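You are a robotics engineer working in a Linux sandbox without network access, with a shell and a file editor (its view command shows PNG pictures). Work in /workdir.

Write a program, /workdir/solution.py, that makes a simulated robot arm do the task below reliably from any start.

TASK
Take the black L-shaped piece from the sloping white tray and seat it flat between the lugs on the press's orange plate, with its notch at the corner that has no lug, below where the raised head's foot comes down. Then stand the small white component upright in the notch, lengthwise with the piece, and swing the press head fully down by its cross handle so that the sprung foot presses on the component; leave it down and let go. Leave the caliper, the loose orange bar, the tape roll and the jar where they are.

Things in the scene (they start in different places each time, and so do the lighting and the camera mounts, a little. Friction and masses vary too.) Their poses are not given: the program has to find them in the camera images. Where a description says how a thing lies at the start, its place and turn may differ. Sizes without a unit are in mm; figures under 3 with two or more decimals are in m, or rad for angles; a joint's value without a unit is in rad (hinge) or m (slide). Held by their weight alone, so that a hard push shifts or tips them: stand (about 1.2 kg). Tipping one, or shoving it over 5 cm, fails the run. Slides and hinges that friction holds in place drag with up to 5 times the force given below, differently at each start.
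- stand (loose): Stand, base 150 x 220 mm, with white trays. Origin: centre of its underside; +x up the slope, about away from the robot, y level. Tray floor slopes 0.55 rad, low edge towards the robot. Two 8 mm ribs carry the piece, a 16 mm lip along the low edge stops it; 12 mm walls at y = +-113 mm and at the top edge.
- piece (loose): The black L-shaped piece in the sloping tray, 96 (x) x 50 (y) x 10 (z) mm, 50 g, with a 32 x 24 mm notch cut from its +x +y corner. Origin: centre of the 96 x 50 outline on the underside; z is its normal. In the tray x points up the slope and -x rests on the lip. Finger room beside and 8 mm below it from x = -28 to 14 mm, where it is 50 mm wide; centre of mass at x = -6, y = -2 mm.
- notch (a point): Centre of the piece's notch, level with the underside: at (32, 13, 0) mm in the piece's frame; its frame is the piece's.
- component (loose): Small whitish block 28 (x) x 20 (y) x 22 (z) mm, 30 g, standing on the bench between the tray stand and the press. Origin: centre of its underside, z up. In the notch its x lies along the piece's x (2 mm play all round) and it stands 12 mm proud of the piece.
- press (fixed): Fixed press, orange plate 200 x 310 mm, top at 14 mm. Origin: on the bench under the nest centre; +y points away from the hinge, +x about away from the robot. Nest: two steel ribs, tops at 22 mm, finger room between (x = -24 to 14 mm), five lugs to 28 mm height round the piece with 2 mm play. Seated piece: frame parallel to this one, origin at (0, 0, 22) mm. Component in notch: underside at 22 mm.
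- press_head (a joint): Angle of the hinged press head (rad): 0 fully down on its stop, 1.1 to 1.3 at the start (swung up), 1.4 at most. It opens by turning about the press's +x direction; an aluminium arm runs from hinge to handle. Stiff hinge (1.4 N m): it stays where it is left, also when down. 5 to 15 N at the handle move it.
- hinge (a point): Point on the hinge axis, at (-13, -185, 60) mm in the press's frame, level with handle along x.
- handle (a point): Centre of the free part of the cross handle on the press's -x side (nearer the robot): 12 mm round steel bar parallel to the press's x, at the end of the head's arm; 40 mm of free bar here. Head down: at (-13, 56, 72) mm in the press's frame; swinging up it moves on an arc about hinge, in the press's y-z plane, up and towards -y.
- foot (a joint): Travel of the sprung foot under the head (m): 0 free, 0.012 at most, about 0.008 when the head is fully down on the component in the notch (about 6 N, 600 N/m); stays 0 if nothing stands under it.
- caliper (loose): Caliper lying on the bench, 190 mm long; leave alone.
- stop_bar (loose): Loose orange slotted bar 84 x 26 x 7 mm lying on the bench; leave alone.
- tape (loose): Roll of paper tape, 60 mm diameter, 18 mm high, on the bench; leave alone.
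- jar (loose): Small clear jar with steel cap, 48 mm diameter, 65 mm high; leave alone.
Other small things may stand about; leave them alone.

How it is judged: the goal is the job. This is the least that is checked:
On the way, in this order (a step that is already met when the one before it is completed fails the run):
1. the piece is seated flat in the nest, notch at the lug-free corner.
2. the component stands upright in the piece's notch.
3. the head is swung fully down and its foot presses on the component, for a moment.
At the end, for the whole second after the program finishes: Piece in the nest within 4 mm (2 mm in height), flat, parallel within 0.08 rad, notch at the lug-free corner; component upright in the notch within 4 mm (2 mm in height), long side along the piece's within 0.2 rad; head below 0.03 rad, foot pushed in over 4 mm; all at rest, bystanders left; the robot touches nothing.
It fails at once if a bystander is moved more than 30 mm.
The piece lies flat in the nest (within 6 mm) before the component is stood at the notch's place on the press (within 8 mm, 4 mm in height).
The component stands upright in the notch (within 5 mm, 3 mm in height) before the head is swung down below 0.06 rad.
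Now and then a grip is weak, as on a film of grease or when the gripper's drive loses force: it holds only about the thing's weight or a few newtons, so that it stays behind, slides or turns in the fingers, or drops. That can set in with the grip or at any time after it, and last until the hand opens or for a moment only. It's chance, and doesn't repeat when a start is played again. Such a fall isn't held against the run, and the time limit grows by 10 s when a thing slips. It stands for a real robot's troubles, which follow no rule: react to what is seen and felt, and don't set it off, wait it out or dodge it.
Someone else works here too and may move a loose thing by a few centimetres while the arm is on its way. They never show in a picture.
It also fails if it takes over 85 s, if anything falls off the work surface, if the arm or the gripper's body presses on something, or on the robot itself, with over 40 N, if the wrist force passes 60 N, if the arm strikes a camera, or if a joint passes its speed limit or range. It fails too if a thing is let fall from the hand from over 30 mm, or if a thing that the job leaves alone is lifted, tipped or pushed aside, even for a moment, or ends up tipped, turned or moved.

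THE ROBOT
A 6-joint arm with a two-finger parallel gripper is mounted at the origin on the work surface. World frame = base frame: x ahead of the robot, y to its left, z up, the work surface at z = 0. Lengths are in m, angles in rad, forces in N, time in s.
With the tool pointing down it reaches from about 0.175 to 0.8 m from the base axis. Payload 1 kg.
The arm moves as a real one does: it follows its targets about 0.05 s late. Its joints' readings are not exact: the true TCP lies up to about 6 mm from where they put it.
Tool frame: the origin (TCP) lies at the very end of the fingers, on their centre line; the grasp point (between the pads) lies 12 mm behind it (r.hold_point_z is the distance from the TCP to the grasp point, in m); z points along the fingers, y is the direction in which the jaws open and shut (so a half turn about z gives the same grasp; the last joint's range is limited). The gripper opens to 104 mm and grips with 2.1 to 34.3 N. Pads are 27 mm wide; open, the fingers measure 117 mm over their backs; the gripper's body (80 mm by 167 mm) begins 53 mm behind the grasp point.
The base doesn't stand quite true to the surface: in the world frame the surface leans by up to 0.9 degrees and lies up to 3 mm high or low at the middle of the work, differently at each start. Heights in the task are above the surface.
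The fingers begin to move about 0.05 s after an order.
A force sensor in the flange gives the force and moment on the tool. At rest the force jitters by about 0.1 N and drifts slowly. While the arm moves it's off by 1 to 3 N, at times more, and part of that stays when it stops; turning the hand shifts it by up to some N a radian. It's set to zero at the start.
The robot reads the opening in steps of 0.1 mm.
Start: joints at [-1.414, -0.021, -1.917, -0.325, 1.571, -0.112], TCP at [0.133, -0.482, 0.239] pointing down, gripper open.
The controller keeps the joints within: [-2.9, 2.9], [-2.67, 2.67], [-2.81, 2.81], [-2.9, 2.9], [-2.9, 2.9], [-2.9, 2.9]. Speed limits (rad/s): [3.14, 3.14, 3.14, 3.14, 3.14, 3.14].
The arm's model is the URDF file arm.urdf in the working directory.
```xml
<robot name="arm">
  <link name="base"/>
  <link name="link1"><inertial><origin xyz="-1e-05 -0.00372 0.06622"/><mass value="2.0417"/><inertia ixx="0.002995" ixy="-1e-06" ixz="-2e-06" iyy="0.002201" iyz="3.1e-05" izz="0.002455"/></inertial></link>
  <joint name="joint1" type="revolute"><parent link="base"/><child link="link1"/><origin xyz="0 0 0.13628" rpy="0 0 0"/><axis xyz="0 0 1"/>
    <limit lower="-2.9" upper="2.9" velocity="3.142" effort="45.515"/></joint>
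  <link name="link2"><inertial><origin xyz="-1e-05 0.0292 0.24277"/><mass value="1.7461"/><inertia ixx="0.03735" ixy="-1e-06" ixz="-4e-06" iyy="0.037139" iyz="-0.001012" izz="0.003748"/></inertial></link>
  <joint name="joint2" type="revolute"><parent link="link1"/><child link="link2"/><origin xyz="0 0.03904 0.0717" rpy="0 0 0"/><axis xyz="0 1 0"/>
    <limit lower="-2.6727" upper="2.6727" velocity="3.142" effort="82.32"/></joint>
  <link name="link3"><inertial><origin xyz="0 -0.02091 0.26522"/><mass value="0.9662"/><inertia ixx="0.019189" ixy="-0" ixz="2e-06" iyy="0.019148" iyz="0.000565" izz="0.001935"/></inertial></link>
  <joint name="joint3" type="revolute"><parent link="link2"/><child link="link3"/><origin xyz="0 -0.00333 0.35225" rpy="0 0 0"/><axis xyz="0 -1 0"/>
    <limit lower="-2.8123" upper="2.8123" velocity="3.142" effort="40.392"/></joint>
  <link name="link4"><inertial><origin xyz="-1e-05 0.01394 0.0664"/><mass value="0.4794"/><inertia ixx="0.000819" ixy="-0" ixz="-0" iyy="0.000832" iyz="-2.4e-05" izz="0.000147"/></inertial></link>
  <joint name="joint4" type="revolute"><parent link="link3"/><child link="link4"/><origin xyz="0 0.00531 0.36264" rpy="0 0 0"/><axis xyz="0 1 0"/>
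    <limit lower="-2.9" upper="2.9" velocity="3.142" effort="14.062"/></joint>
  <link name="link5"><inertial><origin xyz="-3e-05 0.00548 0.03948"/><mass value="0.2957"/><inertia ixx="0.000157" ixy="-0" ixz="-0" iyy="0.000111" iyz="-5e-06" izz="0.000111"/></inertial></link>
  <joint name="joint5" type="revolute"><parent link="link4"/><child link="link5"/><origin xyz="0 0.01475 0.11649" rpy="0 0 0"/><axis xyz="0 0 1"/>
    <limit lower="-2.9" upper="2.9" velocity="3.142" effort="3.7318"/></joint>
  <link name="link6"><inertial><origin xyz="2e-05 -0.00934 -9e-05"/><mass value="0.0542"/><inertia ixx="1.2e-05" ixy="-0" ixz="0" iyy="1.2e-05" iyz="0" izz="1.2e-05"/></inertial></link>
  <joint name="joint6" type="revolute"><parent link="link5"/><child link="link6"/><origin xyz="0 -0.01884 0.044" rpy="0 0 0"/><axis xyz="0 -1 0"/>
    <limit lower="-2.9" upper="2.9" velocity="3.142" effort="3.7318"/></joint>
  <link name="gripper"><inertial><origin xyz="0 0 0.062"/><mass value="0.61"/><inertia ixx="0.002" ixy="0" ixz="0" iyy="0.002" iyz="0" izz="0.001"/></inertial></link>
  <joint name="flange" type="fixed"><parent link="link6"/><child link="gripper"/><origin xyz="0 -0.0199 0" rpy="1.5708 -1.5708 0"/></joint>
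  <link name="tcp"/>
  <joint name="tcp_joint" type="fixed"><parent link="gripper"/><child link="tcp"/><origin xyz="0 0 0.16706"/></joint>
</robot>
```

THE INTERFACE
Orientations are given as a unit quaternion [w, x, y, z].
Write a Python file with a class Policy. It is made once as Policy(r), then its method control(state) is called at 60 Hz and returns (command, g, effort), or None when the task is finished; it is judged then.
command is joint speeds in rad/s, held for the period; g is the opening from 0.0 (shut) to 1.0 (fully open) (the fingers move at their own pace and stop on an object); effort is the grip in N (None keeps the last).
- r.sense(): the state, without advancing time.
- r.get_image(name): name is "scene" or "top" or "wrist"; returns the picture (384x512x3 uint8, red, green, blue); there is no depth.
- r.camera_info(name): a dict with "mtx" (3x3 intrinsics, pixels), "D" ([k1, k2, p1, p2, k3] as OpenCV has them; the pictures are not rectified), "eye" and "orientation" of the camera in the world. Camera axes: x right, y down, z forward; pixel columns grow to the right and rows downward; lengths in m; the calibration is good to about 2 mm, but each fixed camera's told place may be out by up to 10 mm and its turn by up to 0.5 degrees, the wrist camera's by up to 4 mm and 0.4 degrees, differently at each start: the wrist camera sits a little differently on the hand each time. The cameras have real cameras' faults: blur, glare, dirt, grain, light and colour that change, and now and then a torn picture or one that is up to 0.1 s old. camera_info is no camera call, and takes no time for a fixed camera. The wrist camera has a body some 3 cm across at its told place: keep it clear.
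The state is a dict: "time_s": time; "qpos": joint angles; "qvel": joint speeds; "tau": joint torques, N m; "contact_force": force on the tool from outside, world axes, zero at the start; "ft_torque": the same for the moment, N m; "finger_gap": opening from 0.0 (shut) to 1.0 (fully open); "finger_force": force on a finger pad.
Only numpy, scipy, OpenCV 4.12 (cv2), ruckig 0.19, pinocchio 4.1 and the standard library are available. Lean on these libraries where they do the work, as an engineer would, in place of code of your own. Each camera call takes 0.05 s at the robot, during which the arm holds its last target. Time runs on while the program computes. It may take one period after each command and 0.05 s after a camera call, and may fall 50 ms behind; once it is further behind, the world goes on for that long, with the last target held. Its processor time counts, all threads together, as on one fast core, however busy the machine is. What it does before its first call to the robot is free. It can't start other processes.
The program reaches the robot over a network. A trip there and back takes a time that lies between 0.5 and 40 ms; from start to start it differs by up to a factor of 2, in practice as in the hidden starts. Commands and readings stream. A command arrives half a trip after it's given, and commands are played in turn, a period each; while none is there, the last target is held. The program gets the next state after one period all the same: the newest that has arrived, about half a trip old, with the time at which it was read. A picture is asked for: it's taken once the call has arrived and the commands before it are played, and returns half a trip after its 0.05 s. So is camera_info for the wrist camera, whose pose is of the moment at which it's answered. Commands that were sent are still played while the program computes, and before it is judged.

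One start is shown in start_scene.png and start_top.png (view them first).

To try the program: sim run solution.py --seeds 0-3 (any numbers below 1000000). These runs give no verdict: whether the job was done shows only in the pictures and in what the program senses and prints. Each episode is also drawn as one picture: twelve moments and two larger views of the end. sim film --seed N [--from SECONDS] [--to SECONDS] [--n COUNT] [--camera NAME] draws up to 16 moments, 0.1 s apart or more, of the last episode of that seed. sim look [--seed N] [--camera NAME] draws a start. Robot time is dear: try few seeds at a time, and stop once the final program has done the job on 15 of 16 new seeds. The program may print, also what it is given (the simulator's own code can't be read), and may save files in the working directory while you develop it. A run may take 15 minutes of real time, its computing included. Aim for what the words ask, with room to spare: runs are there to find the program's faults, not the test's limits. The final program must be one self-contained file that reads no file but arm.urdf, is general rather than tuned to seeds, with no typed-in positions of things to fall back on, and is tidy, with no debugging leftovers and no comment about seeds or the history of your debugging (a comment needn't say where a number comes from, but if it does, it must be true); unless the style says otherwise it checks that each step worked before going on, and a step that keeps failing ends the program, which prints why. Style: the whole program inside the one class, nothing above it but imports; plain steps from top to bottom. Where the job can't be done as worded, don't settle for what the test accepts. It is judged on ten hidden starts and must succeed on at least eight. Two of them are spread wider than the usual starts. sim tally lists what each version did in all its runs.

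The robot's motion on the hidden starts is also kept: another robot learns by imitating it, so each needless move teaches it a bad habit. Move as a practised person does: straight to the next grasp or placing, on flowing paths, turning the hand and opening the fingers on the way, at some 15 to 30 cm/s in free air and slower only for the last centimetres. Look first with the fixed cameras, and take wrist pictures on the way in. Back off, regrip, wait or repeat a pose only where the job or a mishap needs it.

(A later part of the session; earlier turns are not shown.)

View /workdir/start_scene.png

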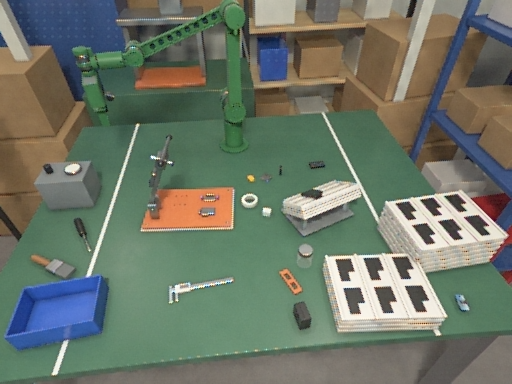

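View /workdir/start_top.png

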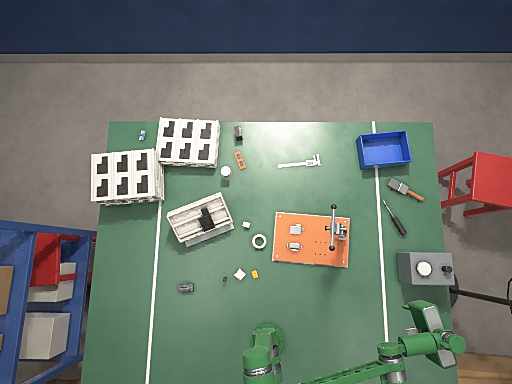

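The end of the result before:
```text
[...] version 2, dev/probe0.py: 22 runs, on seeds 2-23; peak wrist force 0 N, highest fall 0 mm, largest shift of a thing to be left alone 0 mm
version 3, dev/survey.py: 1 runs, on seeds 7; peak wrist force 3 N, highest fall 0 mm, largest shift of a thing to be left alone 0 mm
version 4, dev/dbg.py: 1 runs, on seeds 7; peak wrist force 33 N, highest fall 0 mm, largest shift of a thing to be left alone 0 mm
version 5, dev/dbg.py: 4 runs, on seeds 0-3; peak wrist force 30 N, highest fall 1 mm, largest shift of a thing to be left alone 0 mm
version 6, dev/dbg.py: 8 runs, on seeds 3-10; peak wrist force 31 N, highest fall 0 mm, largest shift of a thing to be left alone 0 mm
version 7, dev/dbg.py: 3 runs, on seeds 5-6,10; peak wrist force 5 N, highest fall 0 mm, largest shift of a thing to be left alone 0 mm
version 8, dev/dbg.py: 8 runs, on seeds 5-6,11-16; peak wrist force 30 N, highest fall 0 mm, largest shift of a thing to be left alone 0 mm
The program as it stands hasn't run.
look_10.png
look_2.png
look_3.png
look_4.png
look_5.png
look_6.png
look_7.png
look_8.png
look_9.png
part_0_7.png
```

```bash
cd /workdir && python3 - <<'E'
import pickle,numpy as np
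np.set_printoptions(suppress=True,linewidth=200,precision=2)
for s in (3,15):
    L=pickle.load(open(f'data/r{s}.pkl','rb'))['log']
    i=np.argmax(L[:,17]>10)
    print(s); print(np.c_[L[i-3:i+60:3,0],L[i-3:i+60:3,16]*104,L[i-3:i+60:3,17],L[i-3:i+60:3,13:16]])
for s in range(17):
    try: L=pickle.load(open(f'data/r{s}.pkl','rb'))['log']
    except: continue
    g=L[:,16]*104; f=L[:,17]
    print(s,[np.percentile(g[(f>20)&(g>a)&(g<b)],[10,90]).round(1) for a,b in ((45,55),(17,30),(9,15)) if ((f>20)&(g>a)&(g<b)).any()], round(L[-1,0],1))
E
tail -60 dev/all.txt; sim --help | head -40
```

```text
3
[[ 5.67 60.34  0.   -1.67 -0.55 -0.18]
 [ 5.72 50.03 25.01 -1.41 -0.34 -0.19]
 [ 5.77 50.03 25.   -0.99 -0.38 -0.43]
 [ 5.82 50.03 25.   -0.56 -0.56 -0.62]
 [ 5.87 50.03 25.   -0.59 -0.39 -0.68]
 [ 5.92 50.03 18.73 -0.95 -0.37 -0.85]
 [ 5.97 50.03  5.78 -0.91 -0.28 -0.74]
 [ 6.02 50.03  4.88 -1.2  -0.45 -1.47]
 [ 6.07 50.03  4.79 -1.22 -0.44 -1.15]
 [ 6.12 50.03  4.78 -0.73 -0.37 -1.39]
 [ 6.17 49.89  4.74 -1.26 -0.39 -1.21]
 [ 6.22 27.59  0.   -2.62  0.15 -1.02]
 [ 6.27  9.62  0.   -2.53  2.14 -0.93]
 [ 6.32  3.34  0.   -2.85  1.22 -1.08]
 [ 6.37  1.11  0.   -2.25  1.94 -0.75]
 [ 6.42  0.42  0.   -1.15  1.06 -1.09]
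 [ 6.47  0.42  0.   -1.69 -0.59 -0.77]
 [ 6.52  0.42  0.   -3.04 -0.28 -0.99]
 [ 6.57  0.42  0.   -2.    0.89  0.03]
 [ 6.62  0.42  0.   -1.5   0.95  0.53]
 [ 6.67  0.42  0.   -1.36  1.74 -0.76]]
15
[[ 5.46 62.29  0.   -2.87 -0.67 -0.27]
 [ 5.51 50.03 14.41 -2.1  -1.32 -0.07]
 [ 5.56 50.03 25.   -2.98 -0.69  0.12]
 [ 5.61 50.03 25.   -2.98 -0.69 -0.29]
 [ 5.66 50.03 25.   -2.95 -0.76 -0.14]
 [ 5.71 49.89 25.02 -2.87 -1.04  0.29]
 [ 5.76 50.17  4.44 -2.55 -0.75 -1.08]
 [ 5.81 50.17  1.55 -2.71 -0.88 -0.98]
 [ 5.86 50.17  1.35 -2.33 -0.79 -1.96]
 [ 5.91 50.17  1.33 -2.17 -0.83 -1.79]
 [ 5.96 45.71  0.   -1.46 -0.3  -2.39]
 [ 6.01 18.81  0.   -2.62  1.26 -1.6 ]
 [ 6.06  6.55  0.   -2.39  0.62 -0.45]
 [ 6.11  2.23  0.   -3.25  0.14 -0.09]
 [ 6.16  0.84  0.   -2.44 -0.49  0.77]
 [ 6.21  0.42  0.   -2.67  0.35  0.75]
 [ 6.26  0.42  0.   -1.15 -0.12  1.46]
 [ 6.31  0.42  0.   -2.37 -0.6   1.46]
 [ 6.36  0.42  0.   -2.41  0.87  0.15]
 [ 6.41  0.42  0.   -1.24 -2.05 -0.15]
 [ 6.46  0.42  0.   -1.61 -1.33 -0.37]]
0 [array([50., 50.]), array([19.9, 19.9]), array([11.6, 11.6])] 23.7
1 [array([50., 50.]), array([19.8, 19.8]), array([11.6, 11.6])] 26.4
2 [array([49.9, 49.9]), array([19.9, 19.9]), array([11.6, 11.6])] 23.5
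3 [array([50., 50.]), array([19.8, 19.8]), array([11.6, 11.6])] 27.7
4 [array([50., 50.]), array([19.8, 19.8]), array([11.6, 11.6])] 23.9
5 [array([50., 50.]), array([19.8, 19.8]), array([11.6, 11.6])] 24.2
6 [array([50., 50.]), array([19.8, 19.8]), array([11.6, 11.6])] 24.9
7 [array([50., 50.]), array([19.8, 19.8]), array([11.6, 11.6])] 23.8
8 [array([49.9, 49.9]), array([19.8, 19.9]), array([11.6, 11.6])] 23.8
9 [array([50., 50.]), array([27.9, 27.9]), array([11.6, 11.6])] 26.6
10 [array([50., 50.])] 10.0
11 [array([50., 50.])] 22.0
12 [array([50., 50.]), array([19.8, 19.8]), array([11.6, 11.6])] 25.2
13 [array([50., 50.]), array([19.8, 19.8]), array([11.6, 11.6])] 24.5
14 [array([50., 50.]), array([19.8, 19.8]), array([11.6, 11.6])] 23.2
15 [array([50., 50.]), array([19.8, 19.8]), array([11.6, 11.6])] 27.4
16 [array([50., 50.]), array([19.9, 19.9]), array([11.6, 11.6])] 24.6
    [24.6] #10 locate_handle True handle_shape:0.80 angle 0.000->0.007 err [ 0.1 -0.6 -0. ] cpu 0.05
    Done: piece seated, component in the notch, head down.
seed 14: ran (24.63 s, 0.17 s of it while the program computed)
  peaks (forces smoothed over 0.04 s; joint_speed as a share of its limit): {'wrist_N': 29.43, 'joint_speed': 0.48}
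    [4.1] #3 locate True piece:0.91 tray_shape:0.91 moved [-7. -3. -2. -8. -6. -3.] cpu 0.30
          home_in there at6 [0.1 0.2 4.8] end [-0.2  0.  -0.3  5.7]
    [7.8] #4 locate_in_hand True piece:0.77 press_shape:0.97 held [ 5.3 -0.2  4.2 -0.8  8.6  4.4] cpu 0.15
          home_in touch at6 [ 0.   0.1 -0.4] end [ 0.6 -0.2  1.5  3.9]
    [9.3] #5 check_placed True press_shape:0.91 piece:0.69 off [ 0.4 -0.2  1.1  1.3 -9.7 -0.7] cpu 0.20
    [11.2] #6 locate True block:0.98 moved [ 1. -4. -0. 21.  2.  2.] cpu 0.18
          home_in there at6 [ 0.5 -0.7  0.5] end [-0.  -0.2  0.3  0.4]
    [14.3] #7 locate_in_hand True block:1.00 press_shape:0.81 held [ -0.1  -0.1 -12.9  -4.9   8.7   2.8] cpu 0.13
          home_in there at6 [ 0.1 -0.1  0.5] end [-0.2 -0.1 -0.3  0.6]
    [15.9] #8 check_placed True press_shape:0.92 block:0.87 off [ 0.7 -0.6 -0.5  0.9  9.1  6.4] cpu 0.11
    [18.2] #9 locate_handle True handle_shape:0.79 angle 1.138->1.151 err [ 3.2 -0.5 -1.3] cpu 0.06
          home_in there at6 [ 0.3 -0.1 -0.3] end [-0.1 -0.  -0.4 -0.1]
    [23.3] #10 locate_handle True handle_shape:0.89 angle 0.000->0.001 err [-0.1 -0.5 -0. ] cpu 0.06
    Done: piece seated, component in the notch, head down.
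seed 15: ran (28.73 s, 0.06 s of it while the program computed)
  peaks (forces smoothed over 0.04 s; joint_speed as a share of its limit): {'wrist_N': 29.59, 'joint_speed': 0.48}
    [4.2] #3 locate True piece:0.95 tray_shape:0.93 moved [-11.  -2.   0.  66.   0.  35.] cpu 0.31
          home_in there at6 [ 0.   0.4 -0.5] end [-0.2 -0.1 -0.3 -0.8]
    piece: it slipped in the fingers
    [8.4] #4 locate True piece:0.98 tray_shape:0.98 moved [ -0.  -1.   1.  -1.  -4. -12.] cpu 0.27
          home_in there at6 [ 0.3 -0.1 -0.5] end [-0.   0.  -0.4 -1.3]
    [11.9] #5 locate_in_hand True piece:0.79 press_shape:0.86 held [  5.   -0.    3.4 -10.4  12.3  -1.3] cpu 0.15
          home_in there at6 [-0.1 -0.5 -0.1] end [-0.3 -0.3 -0.3 -0.5]
    [13.5] #6 check_placed True press_shape:0.90 piece:0.76 off [ 0.9 -0.4 -0.5 28.3 -5.4 -3.9] cpu 0.18
    [15.2] #7 locate True block:0.96 moved [ -1.   2.  -1. 633.  11.   8.] cpu 0.21
          home_in there at6 [-0.5  0.2  1. ] end [-0.6  0.4 -0.5  0.3]
    [18.4] #8 locate_in_hand True block:0.96 press_shape:0.77 held [  0.2  -0.5 -12.5 -10.7   9.   -2.1] cpu 0.15
          home_in there at6 [ 0.  -0.1 -0.8] end [ 0.3 -0.2  0.4 -0.8]
    [20.1] #9 check_placed True press_shape:0.93 block:0.95 off [ 0.9 -0.2 -0.3 12.9  4.6  1.3] cpu 0.12
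    [22.4] #10 locate_handle True handle_shape:0.45 angle 1.200->1.147 err [-0.5  0.9  2.5] cpu 0.05
          home_in there at6 [-0.3 -1.   0.3] end [-0.5 -0.   0.2 -0.3]
    [27.4] #11 locate_handle True handle_shape:0.78 angle 0.000->-0.036 err [-5.5 -1.5 -0. ] cpu 0.06
    Done: piece seated, component in the notch, head down.
seed 16: ran (26.02 s, 0.06 s of it while the program computed)
  peaks (forces smoothed over 0.04 s; joint_speed as a share of its limit): {'wrist_N': 26.82, 'joint_speed': 0.39}; upsets: ['component was moved 20 mm at 2.6 s']
    [4.4] #3 locate True piece:0.98 tray_shape:0.94 moved [-3.  1.  2.  6.  3.  6.] cpu 0.28
          home_in there at6 [ 0.3 -0.6  1.7] end [-0.1  0.4 -0.  -9.2]
    [8.5] #4 locate_in_hand True piece:0.81 press_shape:0.85 held [ 6.1 -0.1  4.   2.3 -6.8 -6.3] cpu 0.17
          home_in there at6 [ 0.8 -0.6 -2.4] end [-0.3 -0.   0.4 -0.9]
    [10.1] #5 check_placed True press_shape:0.85 piece:0.90 off [ 0.5 -0.4  1.3  1.5 -1.9  1. ] cpu 0.19
    [12.1] #6 locate True block:0.89 moved [ -18.   -7.   -0. 3021.   19.   21.] cpu 0.22
          home_in there at6 [ 1.3  1.  -2.2] end [-0.2 -0.3  0.1 -1.2]
    [15.4] #7 locate_in_hand True block:0.98 press_shape:0.71 held [ -0.6   0.1 -12.7  -1.3 -10.8  -1.5] cpu 0.15
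          home_in there at6 [-0.1 -0.3 -0.7] end [-0.5 -0.  -0.1 -0.6]
    [17.1] #8 check_placed True press_shape:0.84 block:0.90 off [ 0.6 -1.1 -0.4  4.8 12.2  6.2] cpu 0.11
    [19.5] #9 locate_handle True handle_shape:0.53 angle 1.237->1.274 err [ 9.1  1.  -2.2] cpu 0.06
          home_in there at6 [ 0.4 -0.4 -0.6] end [ 0.1 -0.2 -0.3 -0.5]
    [24.7] #10 locate_handle True handle_shape:0.81 angle 0.000->-0.016 err [-3.7 -0.9 -0. ] cpu 0.06
    Done: piece seated, component in the notch, head down.
seed 11 drawn, picture: /workdir/pics/film_49_11.png
seed 12 drawn, picture: /workdir/pics/film_49_12.png
seed 13 drawn, picture: /workdir/pics/film_49_13.png
seed 14 drawn, picture: /workdir/pics/film_49_14.png
seed 15 drawn, picture: /workdir/pics/film_49_15.png
seed 16 drawn, picture: /workdir/pics/film_49_16.png
6 run
usage: sim [-h] {run,look,film,tally} ...

positional arguments:
  {run,look,film,tally}

options:
  -h, --help            show this help message and exit
```

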